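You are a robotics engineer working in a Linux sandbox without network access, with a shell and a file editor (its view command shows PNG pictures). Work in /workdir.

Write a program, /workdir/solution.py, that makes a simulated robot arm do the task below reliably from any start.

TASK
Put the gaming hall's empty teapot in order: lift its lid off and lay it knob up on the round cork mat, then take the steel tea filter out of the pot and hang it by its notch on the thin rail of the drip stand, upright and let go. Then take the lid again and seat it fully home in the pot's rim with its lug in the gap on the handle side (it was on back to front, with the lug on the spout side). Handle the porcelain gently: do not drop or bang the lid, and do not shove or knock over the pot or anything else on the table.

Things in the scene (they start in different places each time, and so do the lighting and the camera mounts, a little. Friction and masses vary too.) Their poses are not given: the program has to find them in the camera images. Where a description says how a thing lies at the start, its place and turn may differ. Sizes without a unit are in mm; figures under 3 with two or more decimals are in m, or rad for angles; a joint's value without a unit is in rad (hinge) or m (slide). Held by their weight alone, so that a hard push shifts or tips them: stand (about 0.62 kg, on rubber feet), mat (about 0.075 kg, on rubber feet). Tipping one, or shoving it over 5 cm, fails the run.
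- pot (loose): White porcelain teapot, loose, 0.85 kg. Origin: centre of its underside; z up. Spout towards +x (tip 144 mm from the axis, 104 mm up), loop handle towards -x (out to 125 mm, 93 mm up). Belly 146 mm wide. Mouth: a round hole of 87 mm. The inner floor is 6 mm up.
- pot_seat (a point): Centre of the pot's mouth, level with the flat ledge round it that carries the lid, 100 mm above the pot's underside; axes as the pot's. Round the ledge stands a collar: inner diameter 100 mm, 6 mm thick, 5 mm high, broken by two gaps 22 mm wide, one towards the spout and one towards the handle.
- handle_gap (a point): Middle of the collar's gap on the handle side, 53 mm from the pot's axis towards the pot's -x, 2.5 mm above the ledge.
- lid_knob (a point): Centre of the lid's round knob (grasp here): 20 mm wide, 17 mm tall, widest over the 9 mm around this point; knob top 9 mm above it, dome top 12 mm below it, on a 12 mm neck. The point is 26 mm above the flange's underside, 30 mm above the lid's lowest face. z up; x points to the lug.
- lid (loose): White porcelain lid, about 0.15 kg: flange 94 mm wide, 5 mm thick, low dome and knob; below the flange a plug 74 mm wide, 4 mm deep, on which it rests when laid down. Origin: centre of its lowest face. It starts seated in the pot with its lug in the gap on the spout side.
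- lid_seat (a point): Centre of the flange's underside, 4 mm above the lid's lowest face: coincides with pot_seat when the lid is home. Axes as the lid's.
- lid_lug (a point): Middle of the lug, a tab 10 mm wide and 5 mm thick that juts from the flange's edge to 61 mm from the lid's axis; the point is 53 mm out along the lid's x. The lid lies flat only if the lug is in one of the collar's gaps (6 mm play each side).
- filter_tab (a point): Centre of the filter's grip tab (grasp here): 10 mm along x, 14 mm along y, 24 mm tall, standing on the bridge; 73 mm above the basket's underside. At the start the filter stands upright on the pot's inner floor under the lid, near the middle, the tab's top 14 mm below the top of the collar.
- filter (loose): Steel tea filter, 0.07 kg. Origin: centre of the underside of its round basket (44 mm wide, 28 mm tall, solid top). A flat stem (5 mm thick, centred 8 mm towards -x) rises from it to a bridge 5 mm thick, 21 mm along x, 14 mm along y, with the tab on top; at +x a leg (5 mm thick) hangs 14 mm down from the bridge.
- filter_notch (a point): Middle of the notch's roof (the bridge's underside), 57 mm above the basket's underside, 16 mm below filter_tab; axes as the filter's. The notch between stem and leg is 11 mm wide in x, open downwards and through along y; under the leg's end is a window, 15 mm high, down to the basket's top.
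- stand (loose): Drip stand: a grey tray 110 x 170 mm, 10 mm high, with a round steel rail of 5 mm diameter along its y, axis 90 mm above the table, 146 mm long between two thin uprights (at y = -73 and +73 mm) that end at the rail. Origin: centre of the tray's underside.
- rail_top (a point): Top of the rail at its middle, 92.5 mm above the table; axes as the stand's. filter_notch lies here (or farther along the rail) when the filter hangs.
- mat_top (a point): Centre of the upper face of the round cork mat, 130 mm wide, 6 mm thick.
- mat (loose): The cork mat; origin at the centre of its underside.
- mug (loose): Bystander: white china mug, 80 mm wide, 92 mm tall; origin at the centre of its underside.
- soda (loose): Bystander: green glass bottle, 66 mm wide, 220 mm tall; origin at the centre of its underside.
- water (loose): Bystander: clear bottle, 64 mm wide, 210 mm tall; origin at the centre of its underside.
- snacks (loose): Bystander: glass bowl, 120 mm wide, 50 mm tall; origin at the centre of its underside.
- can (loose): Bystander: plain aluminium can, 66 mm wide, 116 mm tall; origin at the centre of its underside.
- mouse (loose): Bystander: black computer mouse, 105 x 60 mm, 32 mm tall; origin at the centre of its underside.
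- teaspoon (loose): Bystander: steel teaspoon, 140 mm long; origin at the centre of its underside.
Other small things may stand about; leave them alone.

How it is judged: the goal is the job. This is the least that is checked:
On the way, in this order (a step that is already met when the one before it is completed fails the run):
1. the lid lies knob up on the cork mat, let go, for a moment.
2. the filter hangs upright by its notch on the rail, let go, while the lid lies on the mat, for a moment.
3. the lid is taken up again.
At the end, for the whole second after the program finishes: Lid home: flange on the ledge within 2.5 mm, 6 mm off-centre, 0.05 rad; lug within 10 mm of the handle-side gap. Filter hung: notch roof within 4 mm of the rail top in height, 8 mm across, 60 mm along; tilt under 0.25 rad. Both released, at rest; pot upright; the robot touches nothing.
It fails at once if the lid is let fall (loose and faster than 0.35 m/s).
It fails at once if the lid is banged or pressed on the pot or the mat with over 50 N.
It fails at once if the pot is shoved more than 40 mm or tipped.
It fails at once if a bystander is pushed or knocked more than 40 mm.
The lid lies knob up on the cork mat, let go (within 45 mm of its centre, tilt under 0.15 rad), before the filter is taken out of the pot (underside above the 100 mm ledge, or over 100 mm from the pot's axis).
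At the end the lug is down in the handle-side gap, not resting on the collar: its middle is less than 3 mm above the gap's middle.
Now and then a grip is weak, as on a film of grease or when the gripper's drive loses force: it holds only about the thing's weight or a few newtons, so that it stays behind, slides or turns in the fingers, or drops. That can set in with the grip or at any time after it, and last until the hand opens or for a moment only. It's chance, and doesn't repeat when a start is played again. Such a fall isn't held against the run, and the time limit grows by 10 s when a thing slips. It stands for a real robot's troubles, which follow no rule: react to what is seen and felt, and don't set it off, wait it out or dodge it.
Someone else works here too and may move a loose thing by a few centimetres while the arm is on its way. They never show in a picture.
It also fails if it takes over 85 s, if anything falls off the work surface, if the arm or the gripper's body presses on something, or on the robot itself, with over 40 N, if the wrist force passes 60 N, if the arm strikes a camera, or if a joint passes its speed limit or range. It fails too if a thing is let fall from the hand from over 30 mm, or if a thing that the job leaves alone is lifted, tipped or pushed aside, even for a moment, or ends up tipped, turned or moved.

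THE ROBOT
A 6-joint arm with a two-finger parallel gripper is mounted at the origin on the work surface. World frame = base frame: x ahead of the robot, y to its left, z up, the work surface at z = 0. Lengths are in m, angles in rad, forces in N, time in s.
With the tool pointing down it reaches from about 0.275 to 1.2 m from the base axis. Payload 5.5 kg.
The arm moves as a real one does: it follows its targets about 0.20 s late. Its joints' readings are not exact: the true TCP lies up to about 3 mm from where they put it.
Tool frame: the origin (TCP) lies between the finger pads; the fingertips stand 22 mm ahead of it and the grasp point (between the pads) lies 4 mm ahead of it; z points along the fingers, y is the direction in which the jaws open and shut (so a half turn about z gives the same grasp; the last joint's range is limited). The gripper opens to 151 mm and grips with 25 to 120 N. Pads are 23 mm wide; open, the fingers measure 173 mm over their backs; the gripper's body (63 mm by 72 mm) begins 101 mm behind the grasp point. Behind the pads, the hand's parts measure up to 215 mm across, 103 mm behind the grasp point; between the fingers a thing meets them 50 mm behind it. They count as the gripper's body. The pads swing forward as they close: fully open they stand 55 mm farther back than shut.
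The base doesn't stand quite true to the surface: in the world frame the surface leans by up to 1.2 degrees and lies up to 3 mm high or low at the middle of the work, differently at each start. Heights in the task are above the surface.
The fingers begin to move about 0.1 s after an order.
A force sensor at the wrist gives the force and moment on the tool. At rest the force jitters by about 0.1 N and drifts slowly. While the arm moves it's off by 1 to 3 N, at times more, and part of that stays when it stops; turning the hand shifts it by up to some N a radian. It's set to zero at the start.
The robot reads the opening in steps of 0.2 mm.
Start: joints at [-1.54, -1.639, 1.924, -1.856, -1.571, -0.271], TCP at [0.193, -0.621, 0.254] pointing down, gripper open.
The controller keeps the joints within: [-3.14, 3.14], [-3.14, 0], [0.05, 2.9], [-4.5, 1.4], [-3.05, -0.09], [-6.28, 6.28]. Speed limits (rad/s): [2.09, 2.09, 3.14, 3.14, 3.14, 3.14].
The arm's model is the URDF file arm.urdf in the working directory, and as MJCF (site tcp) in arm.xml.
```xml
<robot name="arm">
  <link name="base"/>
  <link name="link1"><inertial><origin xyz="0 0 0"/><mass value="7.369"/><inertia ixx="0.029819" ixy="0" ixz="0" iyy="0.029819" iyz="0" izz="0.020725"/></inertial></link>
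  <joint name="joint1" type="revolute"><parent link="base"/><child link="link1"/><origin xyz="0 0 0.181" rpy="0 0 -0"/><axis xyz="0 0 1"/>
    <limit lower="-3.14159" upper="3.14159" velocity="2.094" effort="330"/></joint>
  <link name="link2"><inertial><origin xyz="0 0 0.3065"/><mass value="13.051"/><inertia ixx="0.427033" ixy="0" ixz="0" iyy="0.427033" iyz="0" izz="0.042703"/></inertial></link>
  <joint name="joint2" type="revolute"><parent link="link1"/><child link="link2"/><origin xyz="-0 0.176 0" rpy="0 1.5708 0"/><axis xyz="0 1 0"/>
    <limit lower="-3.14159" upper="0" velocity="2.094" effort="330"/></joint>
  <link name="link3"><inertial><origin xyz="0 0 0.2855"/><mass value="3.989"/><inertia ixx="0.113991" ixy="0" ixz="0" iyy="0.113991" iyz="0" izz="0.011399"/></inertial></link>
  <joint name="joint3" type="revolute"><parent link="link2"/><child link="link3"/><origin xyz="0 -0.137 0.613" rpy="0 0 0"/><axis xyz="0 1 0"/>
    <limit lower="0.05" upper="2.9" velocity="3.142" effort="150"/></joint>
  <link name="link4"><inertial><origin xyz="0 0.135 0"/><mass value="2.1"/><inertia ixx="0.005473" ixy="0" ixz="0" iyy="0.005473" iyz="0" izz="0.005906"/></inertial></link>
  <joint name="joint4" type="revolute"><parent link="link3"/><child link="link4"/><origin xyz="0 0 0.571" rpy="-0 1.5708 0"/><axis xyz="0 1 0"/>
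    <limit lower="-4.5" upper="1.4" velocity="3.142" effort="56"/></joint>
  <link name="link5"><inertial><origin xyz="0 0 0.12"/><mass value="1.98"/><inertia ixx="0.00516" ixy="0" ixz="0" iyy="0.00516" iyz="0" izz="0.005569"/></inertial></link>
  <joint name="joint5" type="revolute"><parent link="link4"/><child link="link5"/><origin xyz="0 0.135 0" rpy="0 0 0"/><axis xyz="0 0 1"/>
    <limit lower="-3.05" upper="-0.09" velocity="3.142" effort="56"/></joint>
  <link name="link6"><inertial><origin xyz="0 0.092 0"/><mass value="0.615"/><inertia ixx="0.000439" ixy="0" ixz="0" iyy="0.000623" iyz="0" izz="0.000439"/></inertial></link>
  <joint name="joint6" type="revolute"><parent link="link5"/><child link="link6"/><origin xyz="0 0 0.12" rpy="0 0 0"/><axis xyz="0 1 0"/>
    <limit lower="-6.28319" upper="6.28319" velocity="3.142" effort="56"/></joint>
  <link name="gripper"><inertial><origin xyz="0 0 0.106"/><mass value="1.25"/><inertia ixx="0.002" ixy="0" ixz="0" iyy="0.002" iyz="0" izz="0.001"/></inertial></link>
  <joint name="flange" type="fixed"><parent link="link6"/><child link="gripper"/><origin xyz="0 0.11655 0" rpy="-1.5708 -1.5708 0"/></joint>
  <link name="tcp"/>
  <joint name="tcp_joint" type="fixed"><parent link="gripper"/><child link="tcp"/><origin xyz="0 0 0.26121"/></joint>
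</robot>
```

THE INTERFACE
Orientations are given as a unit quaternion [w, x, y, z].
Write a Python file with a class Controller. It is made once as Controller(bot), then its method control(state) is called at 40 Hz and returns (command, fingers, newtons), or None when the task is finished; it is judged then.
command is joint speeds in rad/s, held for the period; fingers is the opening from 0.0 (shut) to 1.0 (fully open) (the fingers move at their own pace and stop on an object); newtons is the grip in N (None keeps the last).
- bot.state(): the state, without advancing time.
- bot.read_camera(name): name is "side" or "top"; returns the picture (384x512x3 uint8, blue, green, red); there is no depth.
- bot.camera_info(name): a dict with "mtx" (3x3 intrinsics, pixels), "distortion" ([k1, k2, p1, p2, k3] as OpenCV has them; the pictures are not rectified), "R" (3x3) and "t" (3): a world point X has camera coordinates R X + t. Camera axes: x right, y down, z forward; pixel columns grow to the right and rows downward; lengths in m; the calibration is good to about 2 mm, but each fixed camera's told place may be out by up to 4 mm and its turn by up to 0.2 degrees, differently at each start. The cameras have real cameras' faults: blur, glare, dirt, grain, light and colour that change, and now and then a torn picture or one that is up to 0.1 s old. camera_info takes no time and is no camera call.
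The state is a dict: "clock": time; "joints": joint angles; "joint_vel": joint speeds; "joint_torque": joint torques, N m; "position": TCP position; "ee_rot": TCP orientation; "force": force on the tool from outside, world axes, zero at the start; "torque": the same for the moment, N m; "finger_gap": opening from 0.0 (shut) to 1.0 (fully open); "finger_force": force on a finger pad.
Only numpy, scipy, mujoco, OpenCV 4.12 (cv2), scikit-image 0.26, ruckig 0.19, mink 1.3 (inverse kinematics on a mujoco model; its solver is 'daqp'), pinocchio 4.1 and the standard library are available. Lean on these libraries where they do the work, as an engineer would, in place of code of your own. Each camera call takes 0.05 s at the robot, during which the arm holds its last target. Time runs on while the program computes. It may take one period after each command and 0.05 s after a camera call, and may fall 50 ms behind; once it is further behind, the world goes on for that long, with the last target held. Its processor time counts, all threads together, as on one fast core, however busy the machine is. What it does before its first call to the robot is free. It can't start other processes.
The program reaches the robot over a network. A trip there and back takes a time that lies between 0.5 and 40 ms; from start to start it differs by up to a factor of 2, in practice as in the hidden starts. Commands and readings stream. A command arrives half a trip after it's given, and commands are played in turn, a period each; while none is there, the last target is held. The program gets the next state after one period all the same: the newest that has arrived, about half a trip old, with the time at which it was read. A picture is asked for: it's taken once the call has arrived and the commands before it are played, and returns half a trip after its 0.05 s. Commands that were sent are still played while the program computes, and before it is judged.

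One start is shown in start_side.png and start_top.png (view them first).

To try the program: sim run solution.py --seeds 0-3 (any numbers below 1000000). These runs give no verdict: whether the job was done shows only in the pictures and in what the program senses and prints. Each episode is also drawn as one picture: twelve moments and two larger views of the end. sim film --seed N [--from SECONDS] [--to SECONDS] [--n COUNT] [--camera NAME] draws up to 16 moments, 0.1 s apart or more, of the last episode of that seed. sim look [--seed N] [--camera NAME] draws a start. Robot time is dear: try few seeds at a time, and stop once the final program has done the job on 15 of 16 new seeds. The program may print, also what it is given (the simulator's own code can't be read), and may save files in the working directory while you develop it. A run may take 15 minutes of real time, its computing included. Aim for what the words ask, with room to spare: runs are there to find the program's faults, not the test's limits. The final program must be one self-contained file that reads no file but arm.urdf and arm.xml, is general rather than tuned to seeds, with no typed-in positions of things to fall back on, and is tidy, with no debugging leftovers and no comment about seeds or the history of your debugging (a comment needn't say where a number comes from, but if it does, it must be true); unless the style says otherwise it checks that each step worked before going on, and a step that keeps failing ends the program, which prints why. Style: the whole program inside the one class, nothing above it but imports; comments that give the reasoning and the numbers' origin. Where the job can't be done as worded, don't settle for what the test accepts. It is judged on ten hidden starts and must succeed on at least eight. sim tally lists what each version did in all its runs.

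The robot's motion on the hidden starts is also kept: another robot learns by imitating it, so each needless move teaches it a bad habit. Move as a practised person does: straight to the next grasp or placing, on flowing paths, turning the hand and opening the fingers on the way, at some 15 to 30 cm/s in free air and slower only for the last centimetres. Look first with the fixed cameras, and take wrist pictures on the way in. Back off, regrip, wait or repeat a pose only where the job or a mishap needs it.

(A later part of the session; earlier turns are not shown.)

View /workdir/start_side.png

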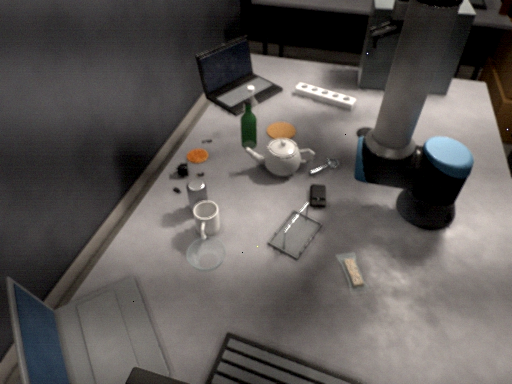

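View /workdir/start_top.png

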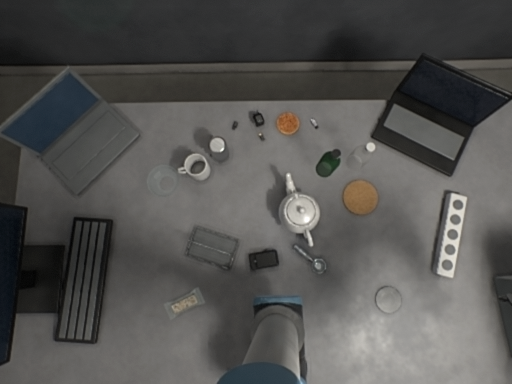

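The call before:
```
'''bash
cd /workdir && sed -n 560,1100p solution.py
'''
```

```text
            self.aim(self.xy, target[:2], self.CRUISE)
            self.aim(self.yaw, target[3:], self.TURN)
            yield from self.wait(lambda: left(target) < 0.005 and unturned() < 0.1)
            self.aim(self.z, [target[2] + slow], self.LIFT, -creep)
        yield from self.wait(lambda: self.z.done)

    def step_aside(self, points, onward=None):
        """If the arm hides the points from the top camera, go to the handiest place where it does not."""
        camera = self.cameras['top']
        if self.visible(camera, self.blockers(self.state['joints'], 0.005), points).all() and self.xy.done:
            return
        here = np.array(self.xy.plan.target_position)
        height = self.CLEAR + (self.TIPS + 0.01 if self.load is None else self.load.hold)
        spots = [here + r * self.turn(a)[:2, 0] for r in np.arange(0, 0.4, 0.03) for a in np.arange(12) * np.pi / 6]
        spots.sort(key=lambda spot: np.linalg.norm(spot - here)
                   + (0 if onward is None else np.linalg.norm(spot - onward[:2])))
        for spot in spots:
            room = min(np.linalg.norm(spot - bottle) for bottle in self.bottles)
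            if 0.34 < np.linalg.norm(spot) < 0.75 and room > 0.13 and self.detour(here, spot) is None:
                joints = self.inverse(np.r_[spot, height], self.yaw.now[0], 4)
                if self.visible(camera, self.blockers(joints, 0.012), points).all():
                    break
        else:
            raise self.Mishap("the arm finds no place out of the top camera's way")
        free = min(self.z.now[0] + 0.025, height - 0.005) if self.load is None else height - 0.025
        self.aim(self.z, [height], self.LIFT)
        yield from self.wait(lambda: self.z.now[0] > free)
        self.aim(self.xy, spot, self.CRUISE)
        yield from self.wait(lambda: np.linalg.norm(self.tcp() - np.r_[spot, height]) < 0.008)

    def feel(self, end, speed):
        """Move down or up to the height `end`. Returns the height of a touch on the way, or None."""
        sense = np.sign(self.z.now[0] - end)

        def lag():
            return abs(self.tcp()[2] - self.z.now[0])

        def contact():                                          # the sensor's noise grows with the speed, as lag does
            return sense * self.jolt()[2] > 2 + 60 * lag()
        while True:
            self.aim(self.z, [end], speed)
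            yield from self.wait(lambda: contact() or (self.z.done and lag() < 0.002))
            if not contact():
                return None
            touched, before = self.tcp()[2], self.felt[-1] - self.jolt()
            self.halt(self.z, [touched])
            # The arm runs on for a moment, so a true touch goes on pressing; noise or a graze does not.
            yield from self.pause(3 * self.DT)
            self.pressed = np.median(np.array(self.felt)[-3:], axis=0) - before
            if sense * self.pressed[2] > 1.5:
                return touched

    def push(self, end, ahead, brisk=None):
        """Move level to `end`, faster as far as `brisk`. Returns the TCP at a touch on the way, or None.

        The stand tips at about 3 N on the rail. The moment shows 1 N more clearly than the force does.
        """
        def contact():
            return np.cross(self.jolt()[3:], [0, 0, 1]) @ ahead / (self.WRIST + 0.05) > 0.8
        if brisk is not None:
            self.aim(self.xy, end[:2], 0.03)
            yield from self.wait(lambda: contact() or (self.xy.now - brisk[:2]) @ ahead[:2] > 0)
        self.aim(self.xy, end[:2], self.CREEP)
        yield from self.wait(lambda: contact() or (self.xy.done and (self.tcp() - end) @ ahead > -0.0005), 3)
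        if not contact():
            return None
        self.halt(self.xy, self.tcp()[:2])
        return self.tcp()

    def pick_up(self, height, part, least, most, clear, meanwhile=None):
        """Go down to `height`, close on a part that reads between `least` and `most` wide, and begin to lift."""
        if (yield from self.feel(height, 0.035)) is not None:
            self.aim(self.z, self.z.now + 0.02, self.LIFT)
            yield from self.settle()
            raise self.Mishap(f'the fingers met something above the {part}')
        wide = self.opening
        for _ in range(3):
            self.opening = 0.0
            yield from self.pause(2 * self.DT)
            if meanwhile is not None:                           # the fingers take 0.3 s to shut
                meanwhile()
            gaps = deque(maxlen=3)

            def shut():
                gaps.append(self.gap())
                return len(gaps) == 3 and gaps[-1] < wide - 0.008 and np.ptp(gaps) < 0.0003
            yield from self.wait(shut, 1.5)
            width = self.gap()
            if not least < width < most:
                yield from self.let_go(wide)
                raise self.Mishap(f'the fingers closed to {width * 1000:.0f} mm, which is not the {part}')
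            self.load = SimpleNamespace(width=width, at=self.tcp(), yaw=self.yaw.now[0], slid=False)
            self.aim(self.z, [clear + self.table(self.xy.now)], self.LIFT)
            yield from self.wait(lambda: self.weak() or self.tcp()[2] > self.load.at[2] + 0.003)
            if not self.weak():
                return
            # The grip has given way with the thing hardly off its place: better to take hold anew than to carry it.
            print(f'The grip on the {part} is weak; taking hold anew.')
            self.load = None
            self.halt(self.z, (self.tcp()[2:] + self.z.now) / 2)        # about where the arm runs on to
            yield from self.pause(0.2)
            yield from self.feel(height, self.CREEP)
            yield from self.let_go(wide)
            yield from self.feel(height, 0.025)
        raise self.Mishap(f'the grip on the {part} stays weak')

    def let_go(self, opening, meanwhile=None):
        self.load, self.opening = None, opening
        yield from self.pause(2 * self.DT)
        if meanwhile is not None:
            meanwhile()
        yield from self.wait(lambda: self.gap() > opening - 0.008, 1.0)

    # ------------------------------------------------------------------ calibrating

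    def slope(self, at):
        """The row that turns the errors into the table's height at a place, counted from the middle of the work."""
        row = np.zeros(len(self.PRIOR))
        row[15:18] = 1, at[0] - 0.52, at[1]
        return row

    def table(self, at):
        return self.slope(at) @ self.errors + self.errors[14]

    def correction(self, name, thing):
        """The two rows that turn the errors into what must be added to x and y of a thing as a camera sees it."""
        camera = self.cameras[name]
        ray = thing.pose[:3] + [0, 0, self.SHAPES[thing.shape].middle] - camera.at
        shift = np.zeros((3, len(self.PRIOR)))
        shift[:, camera.first:camera.first + 6] = np.c_[np.eye(3), np.cross(np.eye(3), ray).T]
        # An error in height slides the thing along the ray.
        rows = shift[:2] + np.outer(ray[:2] / ray[2], self.slope(thing.pose) - shift[2])
        rows[:, 12:14] = np.eye(2)
        return rows

    def place(self, thing):
        """Where the TCP's reading would be at the thing's origin."""
        return thing.pose[:3] + np.r_[self.correction('top', thing) @ self.errors, self.table(thing.pose)]

    def circle(self, thing, radius, height):
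        return self.place(thing) + self.ring(radius, height, height, np.zeros(3), 12)[0]

    def offset(self, thing):
        """What the side camera sees of a pose, less what the top camera sees."""
        if thing.offset is not None:
            return thing.offset
        return np.r_[(self.correction('top', thing) - self.correction('side', thing)) @ self.errors, 0, 0]

    def note(self, key, rows, values, sigma):
        """Add or renew the fact rows @ errors = values, and solve again, with Cauchy weights against outliers."""
        self.facts[key] = np.column_stack([np.atleast_2d(rows), np.atleast_1d(values)]) / sigma
        facts = np.vstack(list(self.facts.values()))
        A, b, weight = facts[:, :-1], facts[:, -1], np.ones(len(facts))
        for _ in range(4):
            self.errors = np.linalg.solve(A.T * weight @ A + np.diag(self.PRIOR ** -2), A.T @ (weight * b))
            weight = 1 / (1 + ((A @ self.errors - b) / 2.5) ** 2)

    def tie(self, key, thing, name, pose, hand, sigma, only_along_pads=False):
        """Note that the knob, seen at `pose`, was in the hand at (x, y, yaw). The jaws centre it, the pads do not."""
        pads = self.turn(hand[2])[:2, 0]
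        rows, values = self.correction(name, thing), hand[:2] - pose[:2]
        rows[:, 18] = -pads
        if only_along_pads:
            rows, values = pads @ rows, pads @ values
        self.note(key, rows, values, sigma)

    def triangulate(self, thing, side):
        pose, score, seen = self.fit([self.view(side, thing.shape, thing.pose, 0.024)], thing.shape, thing.pose,
                                     0.024, 0.02)
        if score > 0.5 and seen > 0.5:
            thing.offset = pose - thing.pose
            self.note(thing.shape, self.correction('top', thing) - self.correction('side', thing), thing.offset[:2],
                      0.002 / min(score, 1.6))

    def sight_lid(self, picture):
        """Measure the lid on the mat. If it lies where the hand first left it, that ties the camera to the arm."""
        lid, name = self.lid, picture.camera.name
        guess = lid.pose + (self.offset(lid) if name == 'side' else 0)
        view = self.view(picture, 'lid', guess, 0.018)
        pose, score, seen = self.fit([view], 'lid', guess, 0.018, 0.3)
        if score < 1 or seen < 0.7:
            return
        if lid.hand is not None:
            self.tie('laid ' + name, lid, name, pose, lid.hand, 0.0007 if name == 'top' else 0.0015)
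        if name == 'top' and seen > 0.97:                       # all in view: the lug may be sought all round
            lid.pose = self.fit([view], 'lid', pose, 0.001, np.pi, (0.001, 0.0003))[0]
            lid.lug_seen = True
        else:
            lid.pose[:2] += (pose - guess)[:2]

    # ------------------------------------------------------------------ seeing

    def look(self, *names, frames=1):
        # A picture may be 0.1 s old, so a moving arm is taken to be thicker.
        blockers = self.blockers(self.state['joints'], 0.003 + 0.05 * np.abs(self.state['joint_vel'][:3]).max())
        return [SimpleNamespace(camera=self.cameras[name], blockers=blockers,
                                frames=[self.bot.read_camera(name) for _ in range(frames)]) for name in names]

    def blockers(self, joints, margin):
        """Balls (x, y, z, radius) that cover the arm."""
        self.forward(joints)
        body = self.balls[:, 0].astype(int)
        turned = np.einsum('nij,nj->ni', self.data.xmat[body].reshape(-1, 3, 3), self.balls[:, 1:4])
        return np.c_[self.data.xpos[body] + turned, self.balls[:, 4] + margin]

    @staticmethod
    def visible(camera, blockers, points):
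        ray = camera.at - points
        ray /= np.linalg.norm(ray, axis=1, keepdims=True)
        to = blockers[None, :, :3] - points[:, None]
        along = np.maximum((to * ray[:, None]).sum(2), 0)
        return ((to * to).sum(2) - along ** 2 > blockers[:, 3] ** 2).all(1)

    @staticmethod
    def turn(yaw):
        c, s = np.cos(yaw), np.sin(yaw)
        return np.array([[c, -s, 0], [s, c, 0], [0, 0, 1]])

    @staticmethod
    def project(camera, points):
        """Pixels of an array of points of any shape. These lenses have only the first two radial terms."""
        local = points @ camera.R.T + camera.t
        p = local[..., :2] / local[..., 2:]
        r2 = (p * p).sum(-1, keepdims=True)
        return p * (1 + r2 * (camera.k[0] + r2 * camera.k[1])) * camera.f + camera.c

    @staticmethod
    def lattice(reach, step):
        n = round(reach / step)
        return np.c_[np.mgrid[-n:n + 1, -n:n + 1].reshape(2, -1).T * step, np.zeros((2 * n + 1) ** 2)]

    @staticmethod
    def ring(radius, low, high, eye, n):
        """Points and tangents of a disc's contour: its lower edge towards the eye, its upper edge away from it."""
        angle = np.arange(n) * 2 * np.pi / n
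        out = np.c_[np.cos(angle), np.sin(angle), np.zeros(n)]
        points = radius * out
        points[:, 2] = (low + high) / 2 - (high - low) / 2 * np.tanh(20 * out @ eye)
        return points, np.cross([0, 0, 1], out)

    @staticmethod
    def polyline(nodes, step=0.007):
        points, tangents = [], []
        for a, b in zip(np.array(nodes[:-1], float), np.array(nodes[1:], float)):
            length = np.linalg.norm((b - a)[:3])
            n = max(1, round(length / step))
            points.append(a + np.outer((np.arange(n) + 0.5) / n, b - a))
            tangents.append(np.tile((b - a)[:3] / length, (n, 1)))
        return np.vstack(points), np.vstack(tangents)

    def tube(self, nodes, eye):
        points, tangents = self.polyline(nodes)
        side = np.cross(tangents, eye)
        side *= points[:, 3:] / (np.linalg.norm(side, axis=1, keepdims=True) + 1e-9)
        return np.vstack([points[:, :3] + side, points[:, :3] - side]), np.vstack([tangents, -tangents])

    def outline(self, shape, eye):
        """A shape as seen from the direction `eye`, in its own frame: a list of (kind, points, tangents).

        Kinds: 'step' is brighter on the left of its tangent, 'edge' on either side, 'dark' is a dark line and
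        'line' a dark or a glinting one.
        """
        oblique = eye[2] < 0.85
        if shape == 'mat':
            return [('step', *self.ring(.065, 0, .006, eye, 48))]
        if shape == 'water':                                    # only its white cap shows well
            return [('step', *self.ring(.0155, .193, .21, eye, 24))]
        if shape == 'soda':
            foot, along = self.ring(.033, 0, 0, eye, 24)
            near = foot @ eye > 0
            sides = self.tube([(0, 0, .01, .033), (0, 0, .13, .033)], eye)
            return [('step', *sides), ('step', foot[near], along[near])]
        if shape == 'seam':                                     # the groove between flange (47 mm) and collar (50 mm)
            return [('dark', *self.ring(.0485, .104, .104, eye, 44))]
        if shape == 'mouth':                                    # dark inside
            points, tangents = self.ring(.0435, .1, .1, eye, 60)
            return [('step', points, -tangents)]
        if shape in ('lid', 'stray lid'):
            rim, along = self.ring(.047, .004, .009, eye, 48)
            lug = self.polyline([(.049, -.005, .0065), (.061, -.005, .0065), (.061, .005, .0065), (.049, .005, .0065)],
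                                .003)
            if shape == 'lid':                                  # white on cork
                return [('step', rim[2:-1], along[2:-1]), ('step', *lug)]
            # Elsewhere it may be darker than the ground, and only its bright knob tells it from other discs.
            return [('edge', np.vstack([rim[2:-1], lug[0]]), np.vstack([along[2:-1], lug[1]])),
                    ('step', *self.ring(.008, .033, .036, eye, 16))]
        if shape == 'stand':
            tray = [(.053 * i, .085 * j, .006) for i, j in ((1, 1), (-1, 1), (-1, -1), (1, -1), (1, 1))]
            parts = [('dark', *self.polyline(tray[i:i + 2])) for i in range(4)]
            parts.append(('line', *self.polyline([(0, -.07, .09), (0, .07, .09)], .004)))
            if oblique:
                parts += [('dark', *self.polyline([(0, y, .012), (0, y, .088)], .004)) for y in (-.073, .073)]
            return parts
        return self.pot_outline(shape, eye, oblique)

    def pot_outline(self, shape, eye, oblique):
        centre = np.array([0, 0, .051])                         # the belly fits a ball of radius 72 mm about here
        across = np.cross(eye, [0, 0, 1])
        across /= np.linalg.norm(across)
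        belly, along = (circle[:, :2] @ [across, np.cross(eye, across)] for circle in self.ring(.072, 0, 0, eye, 60))
        belly += centre
        keep = (belly[:, 2] > .004) & (belly[:, 2] < .09) & (abs(belly[:, 1]) > .015)
        parts = [('edge', belly[keep], along[keep])]
        for nodes in (self.SPOUT, self.HANDLE):
            points, tangents = self.tube(nodes, eye)
            keep = ((points - centre) @ eye > 0) | (np.linalg.norm(np.cross(points - centre, eye), axis=1) > .076)
            parts.append(('edge', points[keep], tangents[keep]))
        if oblique:                                             # the collar's far side
            points, tangents = self.ring(.056, .105, .105, eye, 44)
            keep = points[:, :2] @ eye[:2] < -.012
            parts.append(('edge', points[keep], tangents[keep]))
        if shape == 'pot body':
            return parts
        return parts + self.outline('seam' if shape == 'pot' else 'mouth', eye)

    @staticmethod
    def cut(picture, low, high, mix):
        """One plane from a part of a picture. The median of three frames drops a torn one."""
        planes = [np.float32(frame[low[1]:high[1], low[0]:high[0]]) @ np.float32(mix) for frame in picture.frames]
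        return np.median(planes, axis=0) if len(planes) > 2 else np.mean(planes, axis=0)

    def view(self, picture, shape, pose, reach, zoom=2, blur=0.6):
        """The picture round a pose as one field for each kind of outline.

        A field is complex: its angle is the direction across the feature (doubled where the side does not matter),
        and its size is the strength against the local contrast, which makes it independent of the lighting.
        """
        spec = self.SHAPES[shape]
        half = reach + spec.size
        box = [(x, y, z) for x in (-half, half) for y in (-half, half) for z in (0, spec.tall)]
        corners = self.project(picture.camera, pose[:3] + box)
        low = np.clip(corners.min(0), 0, np.array(picture.frames[0].shape[1::-1]) - 32).astype(int)
        plane = self.cut(picture, low, np.maximum(corners.max(0).astype(int), low + 32), spec.mix)
        plane = cv2.resize(plane, None, fx=zoom, fy=zoom, interpolation=cv2.INTER_CUBIC)
        plane = cv2.GaussianBlur(plane, (0, 0), blur * zoom)

        def derivative(i, j):
            return cv2.Sobel(plane, cv2.CV_32F, i, j, scale=zoom ** (i + j) / (8 if i + j == 1 else 4))

        def contrast(size):                                     # the median stands for the grain
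            return cv2.blur(size, (9 * zoom | 1,) * 2) + 1.5 * np.median(size[::3, ::3]) + 0.1
        xx, yy = derivative(2, 0), derivative(0, 2)
        gradient, bend = derivative(1, 0) + 1j * derivative(0, 1), xx - yy + 2j * derivative(1, 1)
        gradient /= contrast(abs(gradient))
        # Unlike the curvature, the top and black hats have no side lobes beside a glinting line.
        kernel = np.ones((3 * zoom | 1,) * 2, np.uint8)
        thin = cv2.morphologyEx(plane, cv2.MORPH_BLACKHAT, kernel) + cv2.morphologyEx(plane, cv2.MORPH_TOPHAT, kernel)
        fields = {'step': gradient,
                  'edge': gradient ** 2 / (abs(gradient) + 1e-6),
                  'dark': bend * (xx + yy > 0) / contrast(abs(bend)),
                  'line': bend * np.sign(xx + yy) * thin / (contrast(thin) * (abs(bend) + 1e-6))}
        fields = {kind: np.complex64(field).view(np.float32).reshape(*plane.shape, 2) for kind, field in fields.items()}
        return SimpleNamespace(camera=picture.camera, blockers=picture.blockers, fields=fields, low=low, zoom=zoom,
                               offset=np.zeros(4))

    def score(self, view, shape, pose, shifts, turns, stride=1, strict=False):
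        """How well the outline matches for each turn and shift of a pose, and the share of it that is in view.

        A clean match scores over 1, clutter mostly under 0.5. `strict` takes the harmonic mean over the outline's
        parts, so that a few strong lines on a keyboard cannot pass for the whole.
        """
        camera, pose = view.camera, pose + view.offset
        centre = pose[:3] + [0, 0, self.SHAPES[shape].middle]
        eye = (camera.at - centre) @ self.turn(pose[3])
        spins = np.array([self.turn(pose[3] + turn).T for turn in turns])
        moves = np.float32((self.project(camera, centre + shifts) - self.project(camera, centre)) * view.zoom)
        sums, counts, total = [], [], 0
        for kind, points, tangents in self.outline(shape, eye / np.linalg.norm(eye)):
            points, tangents = points[::stride], tangents[::stride]
            free = self.visible(camera, view.blockers, points @ self.turn(pose[3]).T + pose[:3])
            total += len(points)
            if not free.any():
                continue
            world = points[free] @ spins + pose[:3]
            pixels = self.project(camera, world)
            along = (self.project(camera, world + 0.001 * tangents[free] @ spins) - pixels) @ [1, 1j]
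            normal = -1j * along / (abs(along) + 1e-9)
            weights = np.complex64(normal if kind == 'step' else normal ** 2)
            pixels = np.float32((pixels - view.low + 0.5) * view.zoom - 0.5)
            sums.append([cv2.remap(view.fields[kind], at + moves[:, None], None, cv2.INTER_LINEAR)
                         .reshape(len(moves), -1) @ weight.view(np.float32) for at, weight in zip(pixels, weights)])
            counts.append(free.sum())
        if not counts:
            return np.zeros((len(turns), len(shifts))), 0
        if strict:
            means = np.maximum(np.array(sums) / np.float32(counts)[:, None, None], 0)
            return 1 / np.mean(1 / (means + 0.3), axis=0) - 0.3, sum(counts) / total
        return np.sum(sums, axis=0) / total, sum(counts) / total

    def fit(self, views, shape, pose, reach, swing, steps=(0.003, 0.001, 0.0003)):
        """The best pose within `reach` and `swing`, on ever finer grids; its score, and how much of it is seen."""
        pose, arm = np.array(pose, float), self.SHAPES[shape].arm
        for step in steps:
            shifts = self.lattice(reach, step)
            n = round(swing * arm / step)
            turns = np.arange(-n, n + 1) * step / arm if n else [0]
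            results = [self.score(view, shape, pose, shifts, turns, 2 if step > 0.002 else 1) for view in views]
            total = sum(scores for scores, _ in results)
            i, j = np.unravel_index(total.argmax(), total.shape)
            pose += np.r_[shifts[j], turns[i]]
            reach, swing = step, min(swing, step / max(arm, 0.01))
        seen = sum(share for _, share in results)
        return pose, total[i, j] / max(seen, 0.001), seen

    def search(self, shape, pictures):
        """Find a shape anywhere in front of the robot: peaks in the top picture, tested in both."""
        top, side = pictures
        whole = self.view(top, shape, np.array([0.56, 0, 0, 0]), 0.6, zoom=1, blur=0.9)
        shifts = self.lattice(0.11, 0.005)                      # tiles small enough for the parallax not to change
        stand = shape == 'stand'                                # the others are round, or mostly so
        turns = np.arange(24) * np.pi / 24 - np.pi / 2 if stand else [0]
        peaks = []
        for tile in self.lattice(0.44, 0.22):
            if abs(tile[0]) < 0.3:
                centre = tile + [0.56, 0, 0]
                scores, _ = self.score(whole, shape, np.r_[centre, 0], shifts, turns, 4 if stand else 2, strict=stand)
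                i, j = np.unravel_index(scores.argmax(), scores.shape)
                peaks.append((scores[i, j], np.r_[centre + shifts[j], turns[i]]))
        found = []
        for _, pose in sorted(peaks, key=lambda peak: -peak[0])[:4]:
            view = self.view(top, shape, pose, 0.012)
            pose = self.fit([view], shape, pose, 0.009, np.pi if shape == 'pot' else 0.12)[0]
            tests = ((view, self.lattice(0.004, 0.001)),
                     (self.view(side, shape, pose, 0.024), self.lattice(0.024, 0.002)))
            score = sum(self.score(view, shape, pose, near, [0], strict=True)[0].max() for view, near in tests)
            found.append(SimpleNamespace(shape=shape, pose=pose, offset=None, score=score))
        return max(found, key=lambda thing: thing.score)

    def follow(self, thing, pictures):
        """Renew a thing's pose from what the arm leaves in view. Returns whether it has been moved."""
        views = [self.view(picture, thing.shape, thing.pose, 0.055) for picture in pictures]
        for view in views:
            if view.camera.name == 'side':
                view.offset = self.offset(thing)
        here, stays, seen = self.fit(views, thing.shape, thing.pose, 0.003, 0.02, (0.001, 0.0003))
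        rough = self.fit(views, thing.shape, thing.pose, 0.052, 0.25, (0.004,))[0]
        there, moves, _ = self.fit(views, thing.shape, rough, 0.004, 0.05, (0.001, 0.0003))
        if seen > 0.3 and moves > max(0.55, 1.25 * stays):
            thing.pose, thing.hand = there, None                # it is no longer where a hand left it
            return True
        if len(pictures[0].frames) > 1 and seen > 0.8 and stays > 0.8:
            # Only a calm and clear look refines the pose. The arm's shadow shifts a fit by about 1 mm, so
            # changes of that size are averaged.
            small = np.linalg.norm((here - thing.pose)[:2]) < 0.0015
            thing.pose = (thing.pose + here) / 2 if small else here
        return False

    def shows(self, shape, top):
        """The score of the pot's 'seam' or 'mouth' alone."""
        return self.fit([self.view(top, shape, self.pot.pose, 0.003)], shape, self.pot.pose, 0.002, 0, (0.0005,))[1]

    def covered(self, top):
        """Whether the lid lies in the collar.

        The groove round it was measured to keep 0.45 or more of its first score then, and otherwise 0.25 or less.
        """
        self.pot.shape = 'pot body'                             # with or without the lid, in case the pot has moved
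        self.follow(self.pot, [top])
        covered = self.shows('seam', top) > 0.3 * self.pot.seam
        self.pot.shape = 'pot' if covered else 'open pot'
        return covered

    def draw_filter(self, camera, pose, low, size, zoom):
        """The filter as labels: 1 basket's wall and rim, 2 its top, 3 upright faces, 4 bridge's top, 5 tab's top."""
        spin = self.turn(pose[3])
        eye = (camera.at - pose[:3]) @ spin
        labels = np.zeros((size * zoom,) * 2, np.uint8)

        def fill(points, label):
            pixels = (self.project(camera, np.array(points) @ spin.T + pose[:3]) - low + 0.5) * zoom - 0.5
            cv2.fillConvexPoly(labels, cv2.convexHull(np.int32(pixels * 16)), label, shift=4)
        rim = self.ring(.022, .028, .028, eye, 24)[0]
        fill(np.vstack([rim, rim * [1, 1, 0]]), 1)
        fill(rim * [.85, .85, 1], 2)
        y = np.copysign(.007, eye[1])
        for k in (0, 1, 2, 3) if eye[0] > 0 else (1, 0, 2, 3):  # far to near
            x0, x1, z0, z1 = self.BLOCKS[k]
            fill([(x1 if eye[0] > 0 else x0, b, c) for b in (-y, y) for c in (z0, z1)], 3)
            fill([(a, y, c) for a in (x0, x1) for c in (z0, z1)], 3)
            if k > 1:
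                fill([(a, b, z1) for a in (x0, x1) for b in (-y, y)], k + 2)
        return labels

    def find_filter(self, picture):
        """The filter's place from the pot's axis, and its heading up to a half turn.

        The bridge is only 6 by 4 pixels, too few for edges. So the filter is drawn in each pose, the shades of its
        faces and of the pot's floor are fitted by least squares, and the pose with the least misfit is taken.
        """
        camera, size, zoom = picture.camera, 40, 4
        base = self.pot.pose[:3] + [0, 0, self.POT_FLOOR]
        bridge = base + [0, 0, .06]
        middle, rim = self.project(camera, self.pot.pose[:3] + [(0, 0, .1), (.0435, 0, .1)])
        low = np.round(middle).astype(int) - size // 2
        plane = self.cut(picture, low, low + size, self.GREY)
        mouth = np.mgrid[:size, :size][::-1].reshape(2, -1).T
        mouth = mouth[np.linalg.norm(mouth + low - middle, axis=1) < np.linalg.norm(rim - middle) - 2]

        def compare(yaw, shifts, pixels):
            labels = self.draw_filter(camera, np.r_[base, yaw], low, size, zoom)
            layers = cv2.GaussianBlur(np.float32(labels[..., None] == np.arange(1, 6)), (0, 0), 0.7 * zoom)
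            moves = self.project(camera, bridge + shifts) - self.project(camera, bridge)
            at = np.float32((pixels - moves[:, None] + 0.5) * zoom - 0.5)
            u, v = (pixels - pixels.mean(0)).T / 10
            floor = np.broadcast_to(np.c_[np.ones(len(u)), u, v, u * u + v * v], (len(shifts), len(u), 4))
            A = np.dstack([floor] + [cv2.remap(part, at, None, cv2.INTER_LINEAR)
                                     for part in (layers[..., :4], layers[..., 4])])
            seen = plane[pixels[:, 1], pixels[:, 0]]
            shades = np.linalg.solve(A.mT @ A + 0.01 * np.eye(9), (A.mT @ seen)[..., None])
            misfit = (((A @ shades)[..., 0] - seen) ** 2).mean(1) / (seen.var() + 1e-6)
            misfit += (shades[:, 7:, 0] < shades[:, 5]).any(1)  # bridge and tab are brighter than the basket's top
            return misfit.min(), shifts[misfit.argmin()]
        shift = min((compare(yaw, self.lattice(0.021, 0.003), mouth) for yaw in (0, np.pi / 2)), key=lambda r: r[0])[1]
        near = mouth[np.linalg.norm(mouth + low - self.project(camera, bridge + shift), axis=1) < 6.5]
        misfits, shifts = zip(*(compare(yaw, shift + self.lattice(0.003, 0.00075), near)
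                                for yaw in np.arange(24) * np.pi / 12))
        misfit = np.reshape(misfits, (2, 12)).mean(0)
        k = misfit.argmin()
        before, after = misfit[k - 1], misfit[(k + 1) % 12]
        vertex = (before - after) / (2 * (before + after - 2 * misfit[k]) + 1e-9)
        return (shifts[k] + shifts[k + 12]) / 2, (k + vertex) * np.pi / 12
```

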